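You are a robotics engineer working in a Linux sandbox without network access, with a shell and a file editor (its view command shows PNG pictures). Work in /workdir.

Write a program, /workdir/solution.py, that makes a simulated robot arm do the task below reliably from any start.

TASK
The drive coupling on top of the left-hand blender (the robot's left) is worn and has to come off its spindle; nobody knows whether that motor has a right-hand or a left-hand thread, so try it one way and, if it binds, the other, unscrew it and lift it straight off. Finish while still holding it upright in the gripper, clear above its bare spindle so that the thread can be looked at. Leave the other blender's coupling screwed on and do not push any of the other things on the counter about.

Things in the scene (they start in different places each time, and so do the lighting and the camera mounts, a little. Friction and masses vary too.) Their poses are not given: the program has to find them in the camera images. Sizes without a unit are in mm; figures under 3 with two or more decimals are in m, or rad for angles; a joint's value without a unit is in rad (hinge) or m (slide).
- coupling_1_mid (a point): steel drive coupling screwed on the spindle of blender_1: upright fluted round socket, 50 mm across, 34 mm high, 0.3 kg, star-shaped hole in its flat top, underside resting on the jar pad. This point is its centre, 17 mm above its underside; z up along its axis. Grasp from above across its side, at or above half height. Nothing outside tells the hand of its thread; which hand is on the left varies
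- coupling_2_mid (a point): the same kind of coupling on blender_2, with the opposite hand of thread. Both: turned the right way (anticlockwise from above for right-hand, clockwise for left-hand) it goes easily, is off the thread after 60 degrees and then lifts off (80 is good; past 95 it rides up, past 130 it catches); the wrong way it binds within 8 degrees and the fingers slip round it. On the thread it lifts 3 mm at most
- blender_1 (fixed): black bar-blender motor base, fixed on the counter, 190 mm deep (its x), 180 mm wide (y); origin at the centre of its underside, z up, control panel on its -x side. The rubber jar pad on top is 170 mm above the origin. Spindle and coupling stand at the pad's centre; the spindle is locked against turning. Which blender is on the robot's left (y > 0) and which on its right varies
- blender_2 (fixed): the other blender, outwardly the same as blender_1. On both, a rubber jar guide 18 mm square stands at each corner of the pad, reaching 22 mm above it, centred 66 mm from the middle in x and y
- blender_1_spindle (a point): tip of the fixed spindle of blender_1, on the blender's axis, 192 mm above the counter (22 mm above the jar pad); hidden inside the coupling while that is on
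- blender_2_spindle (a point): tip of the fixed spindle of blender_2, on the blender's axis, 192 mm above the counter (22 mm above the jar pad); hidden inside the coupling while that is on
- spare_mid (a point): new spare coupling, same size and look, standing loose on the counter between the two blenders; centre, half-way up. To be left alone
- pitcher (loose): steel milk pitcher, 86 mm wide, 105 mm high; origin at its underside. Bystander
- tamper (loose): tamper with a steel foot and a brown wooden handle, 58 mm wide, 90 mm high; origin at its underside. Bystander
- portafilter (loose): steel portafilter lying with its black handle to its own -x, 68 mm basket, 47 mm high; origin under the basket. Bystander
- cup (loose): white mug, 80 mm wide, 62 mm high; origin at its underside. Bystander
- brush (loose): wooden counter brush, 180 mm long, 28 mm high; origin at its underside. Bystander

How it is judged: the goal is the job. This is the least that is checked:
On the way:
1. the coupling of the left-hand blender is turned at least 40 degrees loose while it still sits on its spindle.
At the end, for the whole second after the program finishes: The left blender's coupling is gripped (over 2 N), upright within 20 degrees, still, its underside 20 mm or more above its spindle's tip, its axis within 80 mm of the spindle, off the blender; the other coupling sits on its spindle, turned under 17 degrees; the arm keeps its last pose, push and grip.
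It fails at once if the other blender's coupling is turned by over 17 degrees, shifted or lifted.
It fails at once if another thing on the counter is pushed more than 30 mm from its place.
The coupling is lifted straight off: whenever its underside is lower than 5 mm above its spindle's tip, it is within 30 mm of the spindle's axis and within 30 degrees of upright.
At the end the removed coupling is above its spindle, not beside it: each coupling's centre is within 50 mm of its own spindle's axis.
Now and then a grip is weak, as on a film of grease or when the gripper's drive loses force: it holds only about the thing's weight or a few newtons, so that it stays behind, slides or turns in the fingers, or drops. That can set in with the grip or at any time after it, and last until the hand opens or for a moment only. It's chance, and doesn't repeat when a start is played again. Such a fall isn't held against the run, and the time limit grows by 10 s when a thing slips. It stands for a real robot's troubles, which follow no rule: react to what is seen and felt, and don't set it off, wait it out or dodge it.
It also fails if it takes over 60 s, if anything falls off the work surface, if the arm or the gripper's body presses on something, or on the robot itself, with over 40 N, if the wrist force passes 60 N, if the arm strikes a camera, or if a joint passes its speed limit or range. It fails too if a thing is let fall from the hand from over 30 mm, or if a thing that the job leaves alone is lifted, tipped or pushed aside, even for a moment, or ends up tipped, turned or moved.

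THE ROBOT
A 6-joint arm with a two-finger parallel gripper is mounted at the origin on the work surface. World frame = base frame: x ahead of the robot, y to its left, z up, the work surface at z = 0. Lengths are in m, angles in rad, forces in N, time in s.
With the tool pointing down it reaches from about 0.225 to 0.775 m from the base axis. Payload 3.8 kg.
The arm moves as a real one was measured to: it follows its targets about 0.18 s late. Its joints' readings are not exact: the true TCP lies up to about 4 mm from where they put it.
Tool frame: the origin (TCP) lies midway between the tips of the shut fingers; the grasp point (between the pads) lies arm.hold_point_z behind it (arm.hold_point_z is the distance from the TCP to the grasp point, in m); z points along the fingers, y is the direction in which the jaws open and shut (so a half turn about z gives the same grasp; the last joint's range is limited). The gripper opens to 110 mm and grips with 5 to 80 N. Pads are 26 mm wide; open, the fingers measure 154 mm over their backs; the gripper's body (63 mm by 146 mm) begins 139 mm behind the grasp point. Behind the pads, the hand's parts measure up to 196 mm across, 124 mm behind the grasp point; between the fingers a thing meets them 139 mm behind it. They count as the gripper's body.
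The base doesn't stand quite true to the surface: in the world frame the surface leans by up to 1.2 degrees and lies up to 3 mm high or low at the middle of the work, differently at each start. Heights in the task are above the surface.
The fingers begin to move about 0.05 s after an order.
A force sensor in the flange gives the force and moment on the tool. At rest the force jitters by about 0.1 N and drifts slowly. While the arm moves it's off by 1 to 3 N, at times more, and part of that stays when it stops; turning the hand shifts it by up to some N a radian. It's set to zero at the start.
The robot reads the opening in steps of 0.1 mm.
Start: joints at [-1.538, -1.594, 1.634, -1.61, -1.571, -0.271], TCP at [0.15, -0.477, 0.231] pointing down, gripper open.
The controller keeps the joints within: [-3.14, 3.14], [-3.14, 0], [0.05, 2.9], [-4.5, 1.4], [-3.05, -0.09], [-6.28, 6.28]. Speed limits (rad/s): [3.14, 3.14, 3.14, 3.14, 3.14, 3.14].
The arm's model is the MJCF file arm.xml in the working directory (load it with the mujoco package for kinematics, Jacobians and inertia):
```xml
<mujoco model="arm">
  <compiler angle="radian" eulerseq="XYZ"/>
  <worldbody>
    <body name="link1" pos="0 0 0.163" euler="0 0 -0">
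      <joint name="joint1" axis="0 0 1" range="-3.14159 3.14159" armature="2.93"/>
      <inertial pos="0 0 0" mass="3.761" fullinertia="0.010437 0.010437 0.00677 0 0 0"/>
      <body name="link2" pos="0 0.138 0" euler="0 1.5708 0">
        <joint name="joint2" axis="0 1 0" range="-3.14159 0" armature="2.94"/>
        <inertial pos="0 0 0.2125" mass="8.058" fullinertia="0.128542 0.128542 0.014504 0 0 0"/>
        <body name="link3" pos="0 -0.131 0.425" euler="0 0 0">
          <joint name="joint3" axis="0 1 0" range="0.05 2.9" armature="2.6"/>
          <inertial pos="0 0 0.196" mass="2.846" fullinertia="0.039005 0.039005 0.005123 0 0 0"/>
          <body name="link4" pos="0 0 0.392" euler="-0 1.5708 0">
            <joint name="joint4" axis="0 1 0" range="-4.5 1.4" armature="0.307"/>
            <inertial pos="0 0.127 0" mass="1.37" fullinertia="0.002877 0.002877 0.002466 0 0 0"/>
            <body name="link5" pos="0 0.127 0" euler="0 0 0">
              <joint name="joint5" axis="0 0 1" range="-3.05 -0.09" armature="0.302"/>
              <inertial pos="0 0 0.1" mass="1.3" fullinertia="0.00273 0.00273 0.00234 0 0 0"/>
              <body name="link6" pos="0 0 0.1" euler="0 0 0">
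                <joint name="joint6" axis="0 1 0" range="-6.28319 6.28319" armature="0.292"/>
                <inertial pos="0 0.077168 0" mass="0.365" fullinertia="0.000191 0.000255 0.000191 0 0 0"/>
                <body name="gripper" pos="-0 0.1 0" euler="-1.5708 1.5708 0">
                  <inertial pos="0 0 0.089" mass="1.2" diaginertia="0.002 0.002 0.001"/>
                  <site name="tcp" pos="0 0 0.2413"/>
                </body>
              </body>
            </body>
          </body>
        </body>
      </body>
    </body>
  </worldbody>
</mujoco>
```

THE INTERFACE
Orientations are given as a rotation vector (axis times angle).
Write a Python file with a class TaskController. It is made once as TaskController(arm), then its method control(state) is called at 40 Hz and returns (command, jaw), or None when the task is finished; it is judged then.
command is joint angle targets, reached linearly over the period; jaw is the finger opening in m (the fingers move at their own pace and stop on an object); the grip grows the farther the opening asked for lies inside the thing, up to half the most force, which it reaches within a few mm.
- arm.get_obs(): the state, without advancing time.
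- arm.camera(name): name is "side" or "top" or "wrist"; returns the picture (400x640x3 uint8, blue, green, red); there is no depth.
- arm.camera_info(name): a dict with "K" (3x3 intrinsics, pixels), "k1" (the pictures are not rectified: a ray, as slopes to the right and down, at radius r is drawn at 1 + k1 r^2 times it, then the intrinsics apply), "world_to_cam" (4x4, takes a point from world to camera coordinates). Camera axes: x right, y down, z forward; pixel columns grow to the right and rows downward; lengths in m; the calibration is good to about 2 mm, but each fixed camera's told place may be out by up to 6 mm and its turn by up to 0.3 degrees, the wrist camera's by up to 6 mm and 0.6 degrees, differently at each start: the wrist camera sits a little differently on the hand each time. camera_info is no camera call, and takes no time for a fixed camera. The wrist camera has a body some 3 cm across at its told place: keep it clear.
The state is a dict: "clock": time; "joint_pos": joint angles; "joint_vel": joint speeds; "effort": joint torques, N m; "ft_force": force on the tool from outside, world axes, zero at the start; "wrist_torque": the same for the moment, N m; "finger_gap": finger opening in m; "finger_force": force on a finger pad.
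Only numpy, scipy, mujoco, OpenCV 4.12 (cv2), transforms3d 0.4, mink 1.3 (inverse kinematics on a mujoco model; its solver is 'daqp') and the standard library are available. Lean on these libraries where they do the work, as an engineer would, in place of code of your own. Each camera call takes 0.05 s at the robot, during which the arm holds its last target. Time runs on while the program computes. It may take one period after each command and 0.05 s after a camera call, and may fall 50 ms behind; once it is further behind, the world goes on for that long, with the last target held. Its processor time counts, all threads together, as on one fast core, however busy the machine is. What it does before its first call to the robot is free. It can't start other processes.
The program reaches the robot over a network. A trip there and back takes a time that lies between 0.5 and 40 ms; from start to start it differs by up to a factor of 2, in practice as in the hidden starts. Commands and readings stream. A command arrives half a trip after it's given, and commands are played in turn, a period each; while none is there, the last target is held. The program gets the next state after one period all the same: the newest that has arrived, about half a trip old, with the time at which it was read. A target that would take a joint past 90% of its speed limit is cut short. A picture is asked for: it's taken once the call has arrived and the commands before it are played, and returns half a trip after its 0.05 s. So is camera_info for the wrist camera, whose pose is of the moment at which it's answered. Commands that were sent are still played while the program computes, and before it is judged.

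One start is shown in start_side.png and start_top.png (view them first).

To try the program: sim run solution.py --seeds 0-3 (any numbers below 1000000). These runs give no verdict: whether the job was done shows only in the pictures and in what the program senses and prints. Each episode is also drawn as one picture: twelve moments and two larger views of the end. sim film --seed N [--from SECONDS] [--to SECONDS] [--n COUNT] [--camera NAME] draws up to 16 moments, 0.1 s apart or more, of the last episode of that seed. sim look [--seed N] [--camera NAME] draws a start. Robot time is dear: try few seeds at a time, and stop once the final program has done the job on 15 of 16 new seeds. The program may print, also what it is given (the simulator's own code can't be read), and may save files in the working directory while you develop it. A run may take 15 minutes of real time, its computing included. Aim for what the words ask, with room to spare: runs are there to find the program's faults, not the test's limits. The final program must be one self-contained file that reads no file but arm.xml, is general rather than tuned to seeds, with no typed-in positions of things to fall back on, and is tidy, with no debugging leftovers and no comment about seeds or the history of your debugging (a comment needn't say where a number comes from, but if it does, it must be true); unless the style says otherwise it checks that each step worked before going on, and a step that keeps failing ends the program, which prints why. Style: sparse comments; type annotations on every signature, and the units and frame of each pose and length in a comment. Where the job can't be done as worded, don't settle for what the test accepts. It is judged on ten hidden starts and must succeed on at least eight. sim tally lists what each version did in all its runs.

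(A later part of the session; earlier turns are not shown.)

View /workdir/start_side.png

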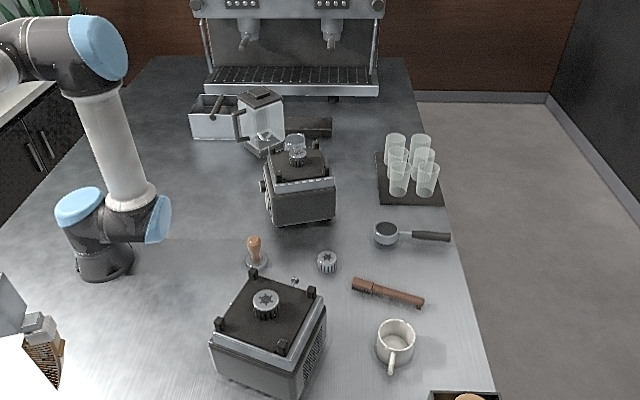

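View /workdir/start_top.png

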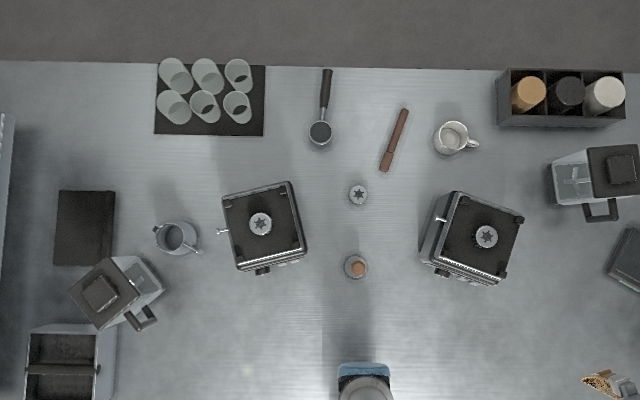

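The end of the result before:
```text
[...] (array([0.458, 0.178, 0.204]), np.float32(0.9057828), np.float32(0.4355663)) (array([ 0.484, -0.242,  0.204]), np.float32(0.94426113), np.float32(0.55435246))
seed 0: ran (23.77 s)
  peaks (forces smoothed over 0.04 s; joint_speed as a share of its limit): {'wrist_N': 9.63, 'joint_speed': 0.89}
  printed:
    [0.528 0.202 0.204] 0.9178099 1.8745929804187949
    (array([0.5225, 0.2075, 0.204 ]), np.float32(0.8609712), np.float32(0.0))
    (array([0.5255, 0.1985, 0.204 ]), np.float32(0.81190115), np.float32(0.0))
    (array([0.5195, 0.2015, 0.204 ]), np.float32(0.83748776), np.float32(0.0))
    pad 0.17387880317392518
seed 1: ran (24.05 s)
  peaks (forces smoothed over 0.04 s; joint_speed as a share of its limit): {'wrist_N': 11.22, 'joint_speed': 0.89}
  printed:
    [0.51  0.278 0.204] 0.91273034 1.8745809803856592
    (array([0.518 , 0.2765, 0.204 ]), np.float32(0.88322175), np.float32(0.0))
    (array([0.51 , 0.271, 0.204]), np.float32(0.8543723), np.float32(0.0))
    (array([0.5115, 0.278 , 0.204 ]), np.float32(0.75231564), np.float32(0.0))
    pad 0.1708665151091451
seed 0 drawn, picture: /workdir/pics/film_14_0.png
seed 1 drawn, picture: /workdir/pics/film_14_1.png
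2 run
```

```bash
cd /workdir; cat > dev/pl.py <<'E'
import pickle,glob,cv2,numpy as np
np.set_printoptions(precision=3,suppress=True,linewidth=200)
fs=sorted(glob.glob('dev/e_*.pkl'))[-2:]
ims=[]
for f in fs:
    L,P=pickle.load(open(f,'rb'))
    ims+= [cv2.resize(p[1][100:340,200:440],None,fx=1.6,fy=1.6) for p in P]
    print(f)
    for i,l in enumerate(L):
        if (l[0]=='' and i%20==0) or (l[0]!='' and i%5==0): print(l[0],round(l[1],2),l[2]*1000,(l[4]-l[2])*1000,round(np.degrees(l[3]),1),round(np.degrees(l[5])%360,1),l[6].round(1),l[7],round(l[8],4),round(l[9],1))
cv2.imwrite('dev/w.png',np.vstack([np.hstack(ims[i:i+5]) for i in range(0,20,5)]))
E
python3 dev/pl.py
```

View /workdir/dev/w.png

View /workdir/pics/film_14_0.png

```text
dev/e_1799212840057318543.pkl
 0.0 [ 149.578 -477.096  231.116] [ 0.     0.    -0.023] 107.4 107.4 [0. 0. 0.] [-0.    -0.001  0.001] 0.1106 0.0
 0.55 [ 149.578 -477.096  292.203] [  0.004  -0.12  -32.412] 107.4 107.4 [-0.2  0.2 -1.8] [ 0.006 -0.009 -0.008] 0.11 0.0
 1.05 [ 151.977 -472.79   310.   ] [-2.236 -4.123 -0.965] 107.3 107.4 [-0.3 -0.3 -0.4] [-0.047  0.024 -0.014] 0.11 0.0
 1.55 [ 206.381 -375.161  310.   ] [-29.178 -53.197   0.066] 104.8 106.1 [-0.7 -0.7  0. ] [-0.172  0.085  0.   ] 0.11 0.0
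 2.05 [ 331.695 -150.278  310.   ] [-49.778 -96.425   0.333] 99.0 101.4 [ 2.2 -0.9  0.1] [-0.077  0.005  0.03 ] 0.11 0.0
 2.55 [461.186  82.099 310.   ] [-43.5   -86.343   0.737] 93.1 95.2 [ 1.8 -0.5 -0.3] [ 0.062 -0.119  0.007] 0.11 0.0
 3.05 [523.758 194.387 310.   ] [-15.422 -29.617   0.353] 90.2 91.0 [ 3.  -1.2  0.5] [ 0.149 -0.19   0.002] 0.11 0.0
 3.55 [528.    202.    309.092] [-0.256 -0.457  0.809] 90.0 90.0 [ 2.6 -1.2 -0.1] [-0.01  -0.099  0.002] 0.0827 0.0
 4.05 [528.    202.    290.628] [0.047 0.004 9.772] 90.0 90.0 [ 2.8 -0.9  0.2] [ 0.003 -0.09  -0.001] 0.08 0.0
 4.55 [528.    202.    256.502] [ 0.067  0.007 13.352] 90.0 90.0 [ 3.3 -0.2  0.1] [-0.01  -0.109 -0.008] 0.08 0.0
 5.05 [528.    202.    235.591] [-0.005 -0.002  5.599] 90.0 90.0 [ 2.6 -1.1  0.2] [-0.015 -0.092  0.005] 0.08 0.0
 5.55 [528. 202. 234.] [-0.01   0.004  0.092] 90.0 90.0 [ 2.9 -1.1  0.7] [-0.006 -0.101 -0.   ] 0.08 0.0
 6.11 [528. 202. 234.] [ 0.002  0.003 -0.003] 92.1 90.2 [ 2.8 -1.   0.5] [-0.008 -0.101  0.001] 0.08 0.0
 6.61 [528. 202. 234.] [ 0.002 -0.001 -0.003] 135.9 112.9 [-1.3  0.3 -0. ] [ 0.015  0.042 -0.018] 0.08 0.0
 7.11 [528. 202. 234.] [ 0.001 -0.001 -0.003] 216.7 184.3 [-11.5  -5.    0.9] [-0.173  0.38  -0.098] 0.08 0.0
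 7.61 [528. 202. 234.] [ 0.001 -0.001 -0.003] 266.2 252.8 [ -9.2 -16.7  -0. ] [-0.572  0.31  -0.175] 0.08 0.0
 8.11 [528. 202. 234.] [ 0.005 -0.001 -0.002] 270.0 269.7 [ -6.3 -18.5   0.4] [-0.612  0.211 -0.193] 0.08 0.0
 8.67 [528. 202. 234.] [-0.    -0.002  0.003] 268.9 269.9 [ -6.7 -18.9   0.4] [-0.621  0.228 -0.176] 0.08 0.0
 9.17 [528. 202. 234.] [-0.007  0.004 -0.002] 247.1 258.5 [ -8.1 -17.6   0.3] [-0.561  0.28  -0.186] 0.08 0.0
 9.67 [528. 202. 234.] [-0.002  0.005  0.003] 206.6 222.4 [-11.7 -13.    1.1] [-0.405  0.394 -0.155] 0.08 0.0
 10.17 [528. 202. 234.] [-0.003 -0.001 -0.004] 181.9 188.6 [-11.9  -5.8   0.2] [-0.21   0.377 -0.098] 0.08 0.0
 10.67 [528. 202. 234.] [ 0.002 -0.001 -0.003] 180.0 180.1 [-10.5  -5.    0.6] [-0.163  0.353 -0.078] 0.08 0.0
 11.22 [527.794 202.052 231.678] [ 0.203 -0.046  2.166] 180.0 180.0 [-10.5  -5.    0.7] [-0.171  0.359 -0.086] 0.08 0.0
 11.72 [525.154 202.712 201.981] [ 1.25  -0.285 13.256] 180.0 180.0 [-10.6  -5.5   1.1] [-0.158  0.353 -0.095] 0.08 0.0
 12.22 [524. 203. 189.] [ 0.1   -0.037  1.463] 180.0 180.0 [-11.1  -4.6   0.3] [-0.154  0.356 -0.087] 0.08 0.0
touch 12.78 [524.  203.  188.5] [ 0.002 -0.003  0.505] 180.0 180.0 [-10.9  -4.9   0.7] [-0.161  0.359 -0.094] 0.08 0.0
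touch 12.91 [524.   203.   187.25] [0.015 0.005 1.499] 180.0 180.0 [-10.8  -5.1   0.5] [-0.159  0.359 -0.074] 0.08 0.0
touch 13.03 [524. 203. 186.] [ 0.01  -0.002  1.835] 180.0 180.0 [-10.6  -5.1   0.7] [-0.15   0.353 -0.08 ] 0.08 0.0
touch 13.16 [524.   203.   184.75] [ 0.006 -0.002  1.924] 180.0 180.0 [-10.7  -5.2   0.6] [-0.152  0.361 -0.095] 0.08 0.0
touch 13.28 [524.  203.  183.5] [ 0.007 -0.002  1.944] 180.0 180.0 [-10.9  -5.5   0.3] [-0.17   0.365 -0.095] 0.08 0.0
touch 13.41 [524.   203.   182.25] [ 0.002 -0.003  1.955] 180.0 180.0 [-11.   -5.3   0.3] [-0.146  0.382 -0.084] 0.08 0.0
touch 13.53 [524. 203. 181.] [0.    0.003 1.956] 180.0 180.0 [-10.9  -4.5   0.2] [-0.153  0.383 -0.09 ] 0.08 0.0
touch 13.66 [524.   203.   179.75] [-0.003  0.003  1.945] 180.0 180.0 [-10.5  -5.4   0.4] [-0.162  0.354 -0.097] 0.08 0.0
touch 13.78 [524.  203.  178.5] [-0.005  0.003  1.946] 180.0 180.0 [-10.6  -4.8   0.6] [-0.16   0.362 -0.085] 0.08 0.0
touch 13.91 [524.   203.   177.25] [ 0.001 -0.007  1.949] 180.0 180.0 [-10.9  -5.    0.9] [-0.153  0.359 -0.097] 0.08 0.0
touch 14.03 [524. 203. 176.] [ 0.005 -0.003  1.956] 180.0 180.0 [-11.   -4.6   0.7] [-0.159  0.365 -0.081] 0.08 0.0
touch 14.16 [524.   203.   174.75] [ 0.006 -0.003  1.952] 180.0 180.0 [-10.7  -4.8   0.5] [-0.141  0.354 -0.09 ] 0.08 0.0
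touch 14.28 [524.  203.  173.5] [0.006 0.004 1.953] 180.0 180.0 [-11.   -4.9   0.4] [-0.151  0.371 -0.095] 0.08 0.0
touch 14.41 [524.   203.   172.25] [0.027 0.009 1.989] 180.0 180.0 [-11.   -5.1   2.4] [-0.113  0.446 -0.079] 0.08 1.0
touch 14.53 [524.    203.    172.816] [0.202 0.075 0.615] 180.0 180.0 [-12.2  -5.8   9. ] [-0.091  1.005 -0.014] 0.08 4.2
touch 14.66 [524.    203.    176.853] [ 0.177  0.078 -3.381] 180.0 180.0 [-13.1  -5.9   7.4] [-0.109  1.028 -0.001] 0.08 3.7
touch 14.78 [524.    203.    179.752] [-0.02   0.001 -4.509] 180.0 180.0 [-10.8  -4.9   0. ] [-0.142  0.364 -0.092] 0.08 0.0
touch 14.91 [524.    203.    179.879] [ 0.038  0.008 -1.747] 180.0 180.0 [-11.1  -5.2  -0.4] [-0.153  0.359 -0.102] 0.08 0.0
touch 15.03 [524.    203.    179.879] [ 0.031  0.007 -0.451] 180.0 180.0 [-10.7  -5.2  -0.2] [-0.142  0.36  -0.092] 0.08 0.0
touch 15.16 [524.    203.    179.879] [ 0.033  0.008 -0.102] 180.0 180.0 [-10.9  -5.   -0.5] [-0.159  0.367 -0.077] 0.08 0.0
touch 15.28 [524.    203.    179.879] [ 0.006 -0.002 -0.027] 180.0 180.0 [-10.7  -5.   -0.3] [-0.144  0.37  -0.083] 0.08 0.0
grip 15.47 [524.    203.    179.879] [ 0.002 -0.003 -0.006] 180.0 180.0 [-10.7  -5.3  -0.4] [-0.158  0.362 -0.105] 0.08 0.0
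grip 15.59 [524.    203.    179.879] [ 0.002 -0.009 -0.001] 180.0 180.0 [-11.2  -7.4   0.2] [-0.7    0.365 -0.078] 0.0485 11.2
grip 15.72 [524.    203.    179.879] [-0.003 -0.037  0.008] 180.0 180.0 [-10.8  -5.5  -0.1] [-0.243  0.395 -0.081] 0.0475 40.0
grip 15.84 [524.    203.    179.879] [ 0.002 -0.037  0.003] 180.0 180.0 [-10.9  -5.3  -0.4] [-0.232  0.414 -0.07 ] 0.0475 40.0
grip 15.97 [524.    203.    179.879] [ 0.001 -0.037  0.009] 180.0 180.0 [-10.8  -5.5  -0.2] [-0.243  0.392 -0.094] 0.0475 40.0
grip 16.09 [524.    203.    179.879] [ 0.002 -0.037  0.003] 180.0 180.0 [-11.   -5.6   0.1] [-0.244  0.398 -0.079] 0.0475 40.0
grip 16.22 [524.    203.    179.879] [ 0.002 -0.041  0.009] 180.0 180.0 [-11.   -5.5   0.1] [-0.241  0.402 -0.073] 0.0475 40.0
grip 16.34 [524.    203.    179.879] [ 0.001 -0.037  0.009] 180.0 180.0 [-10.8  -5.7  -0.4] [-0.233  0.413 -0.077] 0.0475 40.0
grip 16.47 [524.    203.    179.879] [ 0.004 -0.043  0.009] 180.0 180.0 [-11.2  -5.6  -0.2] [-0.23   0.405 -0.077] 0.0475 40.0
turn 16.59 [524.    203.    179.879] [ 0.001 -0.037  0.009] 180.0 180.0 [-11.   -5.7  -0.3] [-0.23   0.4   -0.069] 0.0475 40.0
turn 16.77 [524.    203.    179.879] [ 0.001 -0.037  0.009] 180.4 180.0 [-10.9  -5.5   0. ] [-0.243  0.393 -0.08 ] 0.0475 40.0
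turn 16.9 [524.    203.    179.879] [ 0.029 -0.025  0.011] 182.0 180.3 [-9.8 -5.1 -0.4] [-0.158  0.197 -0.113] 0.0475 40.0
turn 17.02 [524.    203.    179.879] [0.085 0.007 0.018] 184.8 181.3 [-10.2  -5.2  -0.4] [-0.062  0.056 -0.107] 0.0475 40.0
turn 17.15 [524.    203.    179.879] [0.085 0.022 0.008] 188.2 183.4 [-10.6  -5.4  -0.6] [-0.067  0.072 -0.124] 0.0475 40.0
turn 17.27 [524.    203.    179.879] [0.084 0.007 0.   ] 191.5 186.4 [-10.   -6.   -0.9] [-0.118  0.076 -0.125] 0.0475 40.0
turn 17.4 [524.    203.    179.879] [ 0.078 -0.006  0.004] 193.8 189.6 [-11.2  -6.8  -0.8] [-0.17   0.12  -0.135] 0.0475 40.0
turn 17.52 [524.    203.    179.879] [ 0.068 -0.027  0.003] 194.9 192.3 [-11.1  -6.7  -1.3] [-0.234  0.15  -0.148] 0.0475 40.0
turn 17.65 [524.    203.    179.879] [ 0.058 -0.025  0.   ] 195.0 194.0 [-11.2  -7.6  -1.4] [-0.272  0.188 -0.14 ] 0.0475 40.0
turn 17.77 [524.    203.    179.879] [ 0.058 -0.04  -0.001] 195.0 194.7 [-11.1  -7.3  -0.8] [-0.284  0.188 -0.155] 0.0475 40.0
turn 17.9 [524.    203.    179.879] [ 0.063 -0.04  -0.002] 195.0 194.9 [-11.4  -7.3  -0.6] [-0.29   0.191 -0.145] 0.0475 40.0
turn 18.02 [524.    203.    179.879] [ 0.058 -0.04  -0.001] 195.0 195.0 [-10.9  -7.5  -0.3] [-0.273  0.186 -0.14 ] 0.0475 40.0
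turn 18.21 [524.    203.    179.879] [ 0.064 -0.046  0.   ] 194.8 195.0 [-11.6  -7.4  -0.8] [-0.286  0.18  -0.15 ] 0.0475 40.0
turn 18.33 [524.    203.    179.879] [ 0.042 -0.028 -0.005] 193.4 194.8 [-11.2  -7.8  -0.5] [-0.252  0.303 -0.092] 0.0475 40.0
turn 18.46 [524.    203.    179.879] [-0.019  0.032 -0.009] 190.9 194.0 [-12.   -7.2  -0.2] [-0.116  0.455 -0.081] 0.0475 40.0
turn 18.58 [524.    203.    179.879] [-0.043  0.063 -0.001] 187.5 192.1 [-12.1  -6.6   0.1] [-0.057  0.517 -0.081] 0.0475 40.0
turn 18.71 [524.    203.    179.879] [-0.068  0.075 -0.005] 184.1 189.2 [-12.   -5.8   0.3] [-0.025  0.585 -0.061] 0.0475 40.0
turn 18.83 [524.    203.    179.879] [-0.082  0.084  0.002] 181.6 186.0 [-12.3  -4.8   0.3] [-0.007  0.644 -0.057] 0.0475 40.0
turn 18.96 [524.    203.    179.879] [-0.1    0.085 -0.007] 180.2 183.1 [-11.8  -5.2   0.4] [-0.009  0.684 -0.052] 0.0475 40.0
turn 19.08 [524.    203.    179.879] [-0.103  0.081 -0.002] 180.0 181.2 [-12.1  -4.9   0.1] [ 0.001  0.704 -0.043] 0.0475 40.0
turn 19.21 [524.    203.    179.879] [-0.104  0.085 -0.002] 180.0 180.4 [-12.   -4.7   0.1] [ 0.021  0.724 -0.063] 0.0475 40.0
turn 19.33 [524.    203.    179.879] [-0.108  0.084 -0.003] 180.0 180.1 [-12.2  -4.5  -0.3] [ 0.018  0.726 -0.046] 0.0475 40.0
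turn 19.46 [524.    203.    179.879] [-0.108  0.084 -0.003] 180.0 180.0 [-12.   -4.6   0.4] [ 0.007  0.725 -0.059] 0.0475 40.0
turn 19.64 [524.    203.    179.879] [-0.107  0.08   0.004] 179.9 180.0 [-12.   -4.3   0.4] [ 0.039  0.736 -0.042] 0.0475 40.0
turn 19.77 [524.    203.    179.879] [-0.108  0.084  0.004] 178.8 179.9 [-11.6  -4.6   0.3] [ 0.024  0.722 -0.043] 0.0475 40.0
turn 19.89 [524.    203.    179.879] [-0.108  0.084  0.004] 176.5 179.2 [-12.   -4.6   0.5] [ 0.019  0.728 -0.035] 0.0475 40.0
turn 20.02 [524.    203.    179.879] [-0.116  0.083  0.001] 173.2 177.5 [-11.7  -4.1  -0. ] [ 0.034  0.739 -0.037] 0.0475 40.0
turn 20.14 [524.    203.    179.879] [-0.145  0.018  0.004] 169.8 174.9 [-11.4  -5.4   0.6] [-0.173  0.772  0.58 ] 0.0475 40.0
turn 20.27 [524.    203.    179.879] [-0.111  0.029  0.01 ] 167.0 171.7 [-10.3  -5.    0.1] [-0.279  0.55   1.271] 0.0475 40.0
turn 20.39 [524.    203.    179.879] [0.03  0.007 0.023] 165.4 168.7 [-8.  -4.5 -0.2] [-0.356 -0.067  1.309] 0.0475 40.0
turn 20.52 [524.    203.    179.879] [0.019 0.006 0.035] 165.0 166.6 [-9.4 -4.2  0.2] [-0.263  0.255  1.302] 0.0475 40.0
turn 20.64 [524.    203.    179.879] [-0.007  0.006  0.024] 165.0 165.5 [-9.3 -4.5  0.4] [-0.277  0.485  1.296] 0.0475 40.0
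turn 20.77 [524.    203.    179.879] [-0.035  0.014  0.025] 165.0 165.2 [-9.6 -3.8  0.5] [-0.279  0.435  1.317] 0.0475 40.0
turn 20.89 [524.    203.    179.879] [-0.044  0.012  0.029] 165.0 165.1 [-9.6 -4.2  0.4] [-0.296  0.441  1.304] 0.0475 40.0
turn 21.07 [524.    203.    179.879] [-0.051  0.018  0.023] 165.1 165.1 [-9.3 -3.8  0.1] [-0.293  0.436  1.341] 0.0475 40.0
turn 21.2 [524.    203.    179.879] [-0.05   0.018  0.028] 165.9 165.1 [-9.5 -3.6  0.5] [-0.285  0.455  1.282] 0.0475 40.0
turn 21.32 [524.    203.    179.879] [-0.039  0.019  0.03 ] 168.0 165.6 [-9.5 -3.9  0. ] [-0.219  0.443  0.886] 0.0475 40.0
turn 21.45 [524.    203.    179.879] [-0.034  0.015  0.029] 171.1 167.1 [-9.8 -3.6  0.4] [-0.129  0.482  0.222] 0.0475 40.0
turn 21.57 [524.    203.    179.879] [ 0.118 -0.014  0.066] 174.6 169.6 [-8.5 -3.1 -0.7] [-0.088 -0.103 -0.108] 0.0475 40.0
turn 21.7 [524.    203.    179.879] [ 0.155 -0.018  0.056] 177.6 172.7 [-9.2 -4.3 -0.5] [-0.096 -0.107 -0.108] 0.0475 40.0
turn 21.82 [524.    203.    179.879] [ 0.158 -0.024  0.056] 179.4 175.8 [-8.4 -4.6 -0.5] [-0.116 -0.102 -0.12 ] 0.0475 40.0
turn 21.95 [524.    203.    179.879] [ 0.158 -0.028  0.05 ] 180.0 178.2 [-9.5 -4.7 -0.5] [-0.125 -0.09  -0.108] 0.0475 40.0
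turn 22.07 [524.    203.    179.879] [ 0.152 -0.022  0.055] 180.0 179.4 [-9.6 -5.1 -0.4] [-0.144 -0.093 -0.117] 0.0475 40.0
turn 22.2 [524.    203.    179.879] [ 0.154 -0.029  0.049] 180.0 179.8 [-9.4 -5.  -0.5] [-0.148 -0.076 -0.121] 0.0475 40.0
turn 22.32 [524.    203.    179.879] [ 0.158 -0.028  0.05 ] 180.0 180.0 [-9.5 -5.  -0.5] [-0.137 -0.077 -0.116] 0.0475 40.0
dev/e_1799212843642048030.pkl
 0.0 [ 149.578 -477.1    231.122] [ 0.     0.    -0.023] 107.4 107.4 [0. 0. 0.] [0.011 0.007 0.004] 0.1106 0.0
 0.55 [ 149.578 -477.1    292.204] [  0.01   -0.119 -32.408] 107.4 107.4 [0.4 1.1 0.1] [-0.006 -0.002  0.007] 0.11 0.0
 1.05 [ 151.863 -472.312  310.   ] [-2.129 -4.567 -0.96 ] 107.3 107.4 [-0.1 -0.5  0. ] [-0.051  0.033 -0.002] 0.11 0.0
 1.55 [ 203.679 -363.756  310.   ] [-27.715 -59.107   0.117] 104.8 106.1 [-0.7 -0.9  0.2] [-0.179  0.082  0.016] 0.11 0.0
 2.05 [ 323.033 -113.704  310.   ] [ -46.45  -107.015    0.457] 99.0 101.4 [-1.  -0.6  0.5] [-0.07   0.041  0.003] 0.11 0.0
 2.55 [446.364 144.68  310.   ] [-40.508 -96.285   1.048] 93.1 95.2 [-1.2  0.1 -0.9] [ 0.107 -0.044  0.02 ] 0.11 0.0
 3.05 [505.959 269.535 310.   ] [-14.483 -32.905   0.484] 90.2 91.0 [-1.4 -1.2 -0.7] [ 0.193 -0.082  0.008] 0.11 0.0
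 3.55 [510.    278.    309.092] [-0.238 -0.524  0.795] 90.0 90.0 [-1.3 -0.6 -0.1] [ 0.028 -0.009  0.016] 0.0827 0.0
 4.05 [510.    278.    290.628] [0.043 0.012 9.768] 90.0 90.0 [-1.9 -0.3  0.6] [0.026 0.002 0.015] 0.08 0.0
 4.55 [510.    278.    256.502] [ 0.064  0.017 13.352] 90.0 90.0 [-1.  -0.5  0.9] [0.02  0.006 0.024] 0.08 0.0
 5.05 [510.    278.    235.591] [-0.008 -0.002  5.602] 90.0 90.0 [-2.2 -0.7  0.4] [ 0.028 -0.002  0.024] 0.08 0.0
 5.55 [510. 278. 234.] [-0.007  0.002  0.09 ] 90.0 90.0 [-1.8 -0.8  0.7] [ 0.035 -0.002  0.02 ] 0.08 0.0
 6.11 [510. 278. 234.] [-0.001 -0.     0.001] 92.1 90.2 [-1.9 -0.6  0.7] [ 0.027 -0.004  0.023] 0.08 0.0
 6.61 [510. 278. 234.] [-0.001 -0.     0.001] 135.9 112.9 [ 0.2  0.7 -0.2] [ 0.042 -0.001 -0.015] 0.08 0.0
 7.11 [510. 278. 234.] [-0.006 -0.001 -0.005] 216.7 184.3 [1.7 9.9 1.1] [ 0.058 -0.015 -0.137] 0.08 0.0
 7.61 [510. 278. 234.] [-0.003 -0.    -0.004] 266.2 252.8 [-4.6 12.2 -0.1] [ 0.085  0.008 -0.16 ] 0.08 0.0
 8.11 [510. 278. 234.] [-0.003 -0.    -0.004] 270.0 269.7 [-6.1 11.7  0.5] [ 0.065  0.026 -0.153] 0.08 0.0
 8.67 [510. 278. 234.] [0.    0.005 0.002] 268.9 269.9 [-6.5 12.   0.7] [ 0.065  0.039 -0.152] 0.08 0.0
 9.17 [510. 278. 234.] [0.001 0.001 0.002] 247.1 258.5 [-5.2 11.9  0.3] [ 0.076  0.005 -0.162] 0.08 0.0
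 9.67 [510. 278. 234.] [ 0.005 -0.005  0.002] 206.6 222.4 [-0.4 11.2  0.3] [ 0.071  0.016 -0.179] 0.08 0.0
 10.17 [510. 278. 234.] [0.002 0.002 0.002] 181.9 188.6 [1.9 9.  1.4] [ 0.055 -0.007 -0.143] 0.08 0.0
 10.67 [510. 278. 234.] [0.002 0.002 0.002] 180.0 180.1 [2.4 8.  0.7] [ 0.062 -0.012 -0.126] 0.08 0.0
 11.22 [510.206 277.781 231.678] [-0.174  0.194  2.178] 180.0 180.0 [2.7 8.  1. ] [ 0.058  0.008 -0.144] 0.08 0.0
 11.72 [512.846 274.976 201.981] [-1.109  1.267 13.255] 180.0 180.0 [2.4 7.  0.7] [ 0.062 -0.008 -0.137] 0.08 0.0
 12.22 [514.   273.75 189.  ] [-0.169  0.124  1.448] 180.0 180.0 [2.7 8.  0.5] [ 0.055 -0.018 -0.147] 0.08 0.0
touch 12.78 [514.   273.75 188.5 ] [0.002 0.001 0.501] 180.0 180.0 [2.3 8.  0.6] [ 0.062 -0.01  -0.131] 0.08 0.0
touch 12.9 [514.   273.75 187.25] [0.018 0.005 1.502] 180.0 180.0 [2.7 8.1 0.9] [ 0.075 -0.011 -0.135] 0.08 0.0
touch 13.03 [514.   273.75 186.  ] [0.009 0.002 1.842] 180.0 180.0 [2.  7.9 1. ] [ 0.068 -0.011 -0.129] 0.08 0.0
touch 13.15 [514.   273.75 184.75] [0.    0.    1.919] 180.0 180.0 [2.1 7.7 0.7] [ 0.066 -0.01  -0.114] 0.08 0.0
touch 13.28 [514.   273.75 183.5 ] [0.001 0.    1.941] 180.0 180.0 [2.3 7.8 0.5] [ 0.065 -0.005 -0.142] 0.08 0.0
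touch 13.4 [514.   273.75 182.25] [-0.003 -0.001  1.942] 180.0 180.0 [2.4 7.6 0.7] [ 0.059 -0.007 -0.142] 0.08 0.0
touch 13.53 [514.   273.75 181.  ] [0.002 0.001 1.949] 180.0 180.0 [2.6 7.9 0.2] [ 0.061 -0.025 -0.13 ] 0.08 0.0
touch 13.65 [514.   273.75 179.75] [-0.001 -0.     1.951] 180.0 180.0 [2.8 7.9 0.4] [ 0.074 -0.008 -0.137] 0.08 0.0
touch 13.78 [514.   273.75 178.5 ] [0.001 0.    1.948] 180.0 180.0 [2.6 8.  0.2] [ 0.057 -0.014 -0.14 ] 0.08 0.0
touch 13.9 [514.   273.75 177.25] [0.001 0.    1.949] 180.0 180.0 [2.4 8.1 0.3] [ 0.058 -0.018 -0.152] 0.08 0.0
touch 14.03 [514.   273.75 176.  ] [0.001 0.    1.95 ] 180.0 180.0 [2.7 7.4 0.2] [ 0.065 -0.016 -0.138] 0.08 0.0
touch 14.15 [514.   273.75 174.75] [ 0.005 -0.006  1.945] 180.0 180.0 [2.7 7.8 0.5] [ 0.068 -0.019 -0.136] 0.08 0.0
touch 14.28 [514.   273.75 173.5 ] [0.001 0.    1.951] 180.0 180.0 [2.3 8.  0.5] [ 0.053 -0.009 -0.134] 0.08 0.0
touch 14.4 [514.   273.75 172.25] [0.004 0.001 1.952] 180.0 180.0 [2.2 7.9 0.6] [ 0.065 -0.011 -0.14 ] 0.08 0.0
touch 14.53 [514.   273.75 171.  ] [-0.     0.     1.951] 180.0 180.0 [1.9 8.  0.2] [ 0.055 -0.005 -0.141] 0.08 0.0
touch 14.65 [514.   273.75 169.75] [0.001 0.    1.951] 180.0 180.0 [2.4 7.4 0.7] [ 0.061  0.003 -0.137] 0.08 0.0
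touch 14.78 [514.    273.75  169.126] [0.12  0.036 1.604] 180.0 180.0 [1.  7.2 6.9] [-0.084  0.562 -0.132] 0.08 3.4
touch 14.9 [514.    273.75  172.021] [ 0.213  0.076 -1.623] 180.0 180.0 [-0.9  7.  11.5] [-0.265  1.097 -0.133] 0.08 5.6
touch 15.03 [514.    273.75  176.052] [ 0.028  0.017 -4.727] 180.0 180.0 [2.1 6.9 0.7] [ 0.016  0.135 -0.121] 0.08 0.4
touch 15.15 [514.    273.75  176.867] [ 0.01   0.003 -2.782] 180.0 180.0 [ 2.2  7.2 -0.3] [ 0.054 -0.017 -0.13 ] 0.08 0.0
touch 15.28 [514.    273.75  176.867] [ 0.039  0.01  -0.783] 180.0 180.0 [ 2.   8.2 -0.6] [ 0.054 -0.022 -0.149] 0.08 0.0
touch 15.4 [514.    273.75  176.867] [ 0.027  0.011 -0.192] 180.0 180.0 [ 2.8  7.8 -0.4] [ 0.057 -0.02  -0.136] 0.08 0.0
touch 15.53 [514.    273.75  176.867] [ 0.004  0.001 -0.055] 180.0 180.0 [ 2.4  7.8 -0.5] [ 0.056 -0.025 -0.126] 0.08 0.0
grip 15.65 [514.    273.75  176.867] [ 0.005  0.002 -0.005] 180.0 180.0 [ 2.6  7.6 -0.6] [ 0.053 -0.027 -0.145] 0.08 0.0
grip 15.82 [514.    273.75  176.867] [0.003 0.001 0.003] 180.0 180.0 [ 2.4  8.  -0.7] [ 0.047 -0.014 -0.125] 0.063 0.0
grip 15.95 [514.    273.75  176.867] [ 0.011 -0.072 -0.007] 180.0 180.0 [ 2.3  7.  -0.5] [-0.094 -0.015 -0.136] 0.0475 40.0
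grip 16.07 [514.    273.75  176.867] [ 0.01  -0.068 -0.007] 180.0 180.0 [ 2.5  7.3 -0.6] [-0.099 -0.028 -0.126] 0.0466 40.0
grip 16.2 [514.    273.75  176.867] [ 0.01  -0.068 -0.007] 180.0 180.0 [ 2.   7.2 -0.6] [-0.091 -0.02  -0.136] 0.0466 40.0
grip 16.32 [514.    273.75  176.867] [ 0.002 -0.063 -0.012] 180.0 180.0 [ 2.6  7.1 -0.4] [-0.092 -0.031 -0.13 ] 0.0466 40.0
grip 16.45 [514.    273.75  176.867] [ 0.01  -0.068 -0.007] 180.0 180.0 [ 2.5  7.1 -0.5] [-0.098 -0.02  -0.131] 0.0466 40.0
grip 16.57 [514.    273.75  176.867] [ 0.007 -0.062 -0.007] 180.0 180.0 [ 2.7  7.2 -0.5] [-0.095 -0.034 -0.126] 0.0466 40.0
grip 16.7 [514.    273.75  176.867] [ 0.01  -0.068 -0.007] 180.0 180.0 [ 1.9  7.2 -0.5] [-0.101 -0.019 -0.117] 0.0466 40.0
grip 16.82 [514.    273.75  176.867] [ 0.007 -0.062 -0.007] 180.0 180.0 [ 2.1  6.9 -0.5] [-0.1   -0.019 -0.126] 0.0466 40.0
turn 17.01 [514.    273.75  176.867] [ 0.01  -0.068  0.   ] 180.1 180.0 [ 2.2  7.1 -0.6] [-0.1   -0.011 -0.138] 0.0466 40.0
turn 17.13 [514.    273.75  176.867] [ 0.01  -0.068 -0.007] 181.2 180.1 [ 1.9  7.3 -0.3] [-0.075 -0.025 -0.166] 0.0466 40.0
turn 17.26 [514.    273.75  176.867] [ 0.008 -0.036 -0.004] 183.5 180.8 [ 2.   7.2 -0.7] [ 0.036 -0.04  -0.172] 0.0466 40.0
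turn 17.38 [514.    273.75  176.867] [ 0.02  -0.005 -0.005] 186.8 182.5 [ 2.7  7.9 -1.3] [-0.067 -0.174 -0.208] 0.0466 40.0
turn 17.51 [514.    273.75  176.867] [ 0.067 -0.318 -0.02 ] 190.2 185.2 [ 2.4  5.9 -0.9] [-0.682 -0.058 -0.24 ] 0.0466 40.0
turn 17.63 [514.    273.75  176.867] [ 0.065 -0.314 -0.013] 193.0 188.4 [ 2.   6.4 -0.3] [-0.66  -0.096 -0.263] 0.0466 40.0
turn 17.76 [514.    273.75  176.867] [ 0.092 -0.317 -0.009] 194.6 191.3 [ 2.2  7.  -0.2] [-0.625 -0.122 -0.263] 0.0466 40.0
turn 17.88 [514.    273.75  176.867] [ 0.099 -0.315  0.   ] 195.0 193.5 [2.6 7.  0.3] [-0.627 -0.151 -0.26 ] 0.0466 40.0
turn 18.01 [514.    273.75  176.867] [ 0.108 -0.313  0.001] 195.0 194.5 [ 2.   7.2 -0.3] [-0.613 -0.173 -0.272] 0.0466 40.0
turn 18.13 [514.    273.75  176.867] [ 0.112 -0.323  0.001] 195.0 194.9 [ 1.8  7.3 -0.1] [-0.614 -0.164 -0.259] 0.0466 40.0
turn 18.26 [514.    273.75  176.867] [ 0.112 -0.312  0.009] 195.0 194.9 [ 2.4  7.  -0.2] [-0.626 -0.164 -0.272] 0.0466 40.0
turn 18.44 [514.    273.75  176.867] [ 0.108 -0.313  0.001] 194.9 195.0 [2.  7.1 0.3] [-0.615 -0.172 -0.278] 0.0466 40.0
turn 18.57 [514.    273.75  176.867] [ 0.108 -0.313  0.007] 194.1 194.9 [1.7 7.  0.4] [-0.64  -0.164 -0.233] 0.0466 40.0
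turn 18.69 [514.    273.75  176.867] [ 0.067 -0.289  0.006] 192.0 194.4 [2.1 7.1 0. ] [-0.542  0.006 -0.148] 0.0466 40.0
turn 18.82 [514.    273.75  176.867] [ 0.015 -0.1   -0.002] 188.9 193.0 [ 1.6  8.4 -0.3] [-0.062 -0.01  -0.112] 0.0466 40.0
turn 18.94 [514.    273.75  176.867] [ 0.004 -0.014  0.002] 185.4 190.4 [ 1.9  8.3 -0.2] [ 0.022 -0.032 -0.098] 0.0466 40.0
turn 19.07 [514.    273.75  176.867] [ 0.01  -0.006  0.009] 182.4 187.3 [ 2.   8.2 -0.4] [ 0.025 -0.07  -0.106] 0.0466 40.0
turn 19.19 [514.    273.75  176.867] [ 0.063 -0.035  0.007] 180.6 184.2 [ 2.8  7.9 -0.5] [-0.036 -0.242 -0.107] 0.0466 40.0
turn 19.32 [514.    273.75  176.867] [ 0.092 -0.067  0.012] 180.0 181.8 [ 3.7  7.5 -0.6] [-0.104 -0.324 -0.112] 0.0466 40.0
turn 19.44 [514.    273.75  176.867] [ 0.11  -0.085  0.012] 180.0 180.6 [ 3.5  7.5 -0.8] [-0.124 -0.33  -0.093] 0.0466 40.0
turn 19.57 [514.    273.75  176.867] [ 0.114 -0.084  0.013] 180.0 180.2 [ 3.4  7.1 -0.4] [-0.13  -0.337 -0.084] 0.0466 40.0
turn 19.69 [514.    273.75  176.867] [ 0.115 -0.088  0.013] 180.0 180.0 [ 3.3  6.9 -0.2] [-0.145 -0.339 -0.088] 0.0466 40.0
turn 19.87 [514.    273.75  176.867] [ 0.11  -0.089  0.008] 180.0 180.0 [ 3.4  7.3 -0.6] [-0.141 -0.348 -0.083] 0.0466 40.0
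turn 19.99 [514.    273.75  176.867] [ 0.123 -0.093  0.019] 179.4 180.0 [ 3.3  7.  -0.6] [-0.124 -0.336 -0.091] 0.0466 40.0
turn 20.12 [514.    273.75  176.867] [ 0.119 -0.098  0.02 ] 177.6 179.6 [ 3.   7.5 -0.5] [-0.149 -0.34  -0.091] 0.0466 40.0
turn 20.24 [514.    273.75  176.867] [ 0.126 -0.105  0.019] 174.6 178.4 [ 3.3  7.  -0.7] [-0.174 -0.35  -0.084] 0.0466 40.0
turn 20.37 [514.    273.75  176.867] [ 0.135 -0.118  0.02 ] 171.1 176.0 [ 3.7  6.4 -0.3] [-0.191 -0.366 -0.084] 0.0466 40.0
turn 20.49 [514.    273.75  176.867] [ 0.141 -0.136  0.027] 168.0 172.9 [ 3.9  6.3 -0.5] [-0.241 -0.387 -0.078] 0.0466 40.0
turn 20.62 [514.    273.75  176.867] [ 0.147 -0.143  0.028] 165.9 169.8 [ 3.3  5.2 -0.6] [-0.284 -0.394 -0.081] 0.0466 40.0
turn 20.74 [514.    273.75  176.867] [ 0.159 -0.16   0.034] 165.1 167.2 [ 3.7  5.4 -0.2] [-0.304 -0.398 -0.075] 0.0466 40.0
turn 20.87 [514.    273.75  176.867] [ 0.163 -0.17   0.034] 165.0 165.8 [ 3.9  4.7 -0.5] [-0.332 -0.391 -0.064] 0.0466 40.0
turn 20.99 [514.    273.75  176.867] [ 0.163 -0.17   0.034] 165.0 165.2 [ 4.2  5.1 -0.7] [-0.328 -0.413 -0.063] 0.0466 40.0
turn 21.12 [514.    273.75  176.867] [ 0.158 -0.171  0.028] 165.0 165.0 [ 4.   4.9 -0.5] [-0.331 -0.405 -0.058] 0.0466 40.0
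turn 21.24 [514.    273.75  176.867] [ 0.163 -0.17   0.034] 165.0 165.0 [ 4.5  4.9 -0.1] [-0.332 -0.402 -0.066] 0.0466 40.0
turn 21.43 [514.    273.75  176.867] [ 0.158 -0.171  0.028] 165.4 165.0 [ 4.2  5.1 -0.2] [-0.323 -0.395 -0.065] 0.0466 40.0
turn 21.55 [514.    273.75  176.867] [ 0.123 -0.14   0.021] 167.0 165.2 [3.4 6.  0.1] [-0.191 -0.185 -0.112] 0.0466 40.0
turn 21.68 [514.    273.75  176.867] [-0.041 -0.046 -0.   ] 169.8 166.3 [1.8 6.1 0.4] [-0.046  0.297 -0.15 ] 0.0466 40.0
turn 21.8 [514.    273.75  176.867] [-0.137 -0.015 -0.034] 173.2 168.4 [1.6 6.5 0.8] [-0.065  0.416 -0.165] 0.0466 40.0
turn 21.93 [514.    273.75  176.867] [-0.124 -0.016 -0.03 ] 176.5 171.4 [ 1.4  6.1 -0.4] [-0.055  0.292 -0.16 ] 0.0466 40.0
turn 22.05 [514.    273.75  176.867] [-0.053 -0.011 -0.033] 178.8 174.6 [ 2.9  6.6 -0.4] [ 0.019  0.012 -0.157] 0.0466 40.0
turn 22.18 [514.    273.75  176.867] [-0.022 -0.017 -0.033] 179.9 177.3 [ 2.5  7.7 -0.8] [ 0.042 -0.021 -0.179] 0.0466 40.0
turn 22.3 [514.    273.75  176.867] [-0.018 -0.005 -0.033] 180.0 179.0 [ 2.7  7.7 -0.1] [ 0.051 -0.026 -0.17 ] 0.0466 40.0
turn 22.43 [514.    273.75  176.867] [-0.02  -0.008 -0.032] 180.0 179.7 [ 2.5  7.7 -0.8] [ 0.057 -0.005 -0.18 ] 0.0466 40.0
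turn 22.55 [514.    273.75  176.867] [-0.023 -0.006 -0.032] 180.0 179.9 [ 2.3  7.7 -0.3] [ 0.062 -0.024 -0.182] 0.0466 40.0
turn 22.68 [514.    273.75  176.867] [-0.024 -0.002 -0.039] 180.0 180.0 [ 2.5  7.9 -0. ] [ 0.068 -0.023 -0.176] 0.0466 40.0
```

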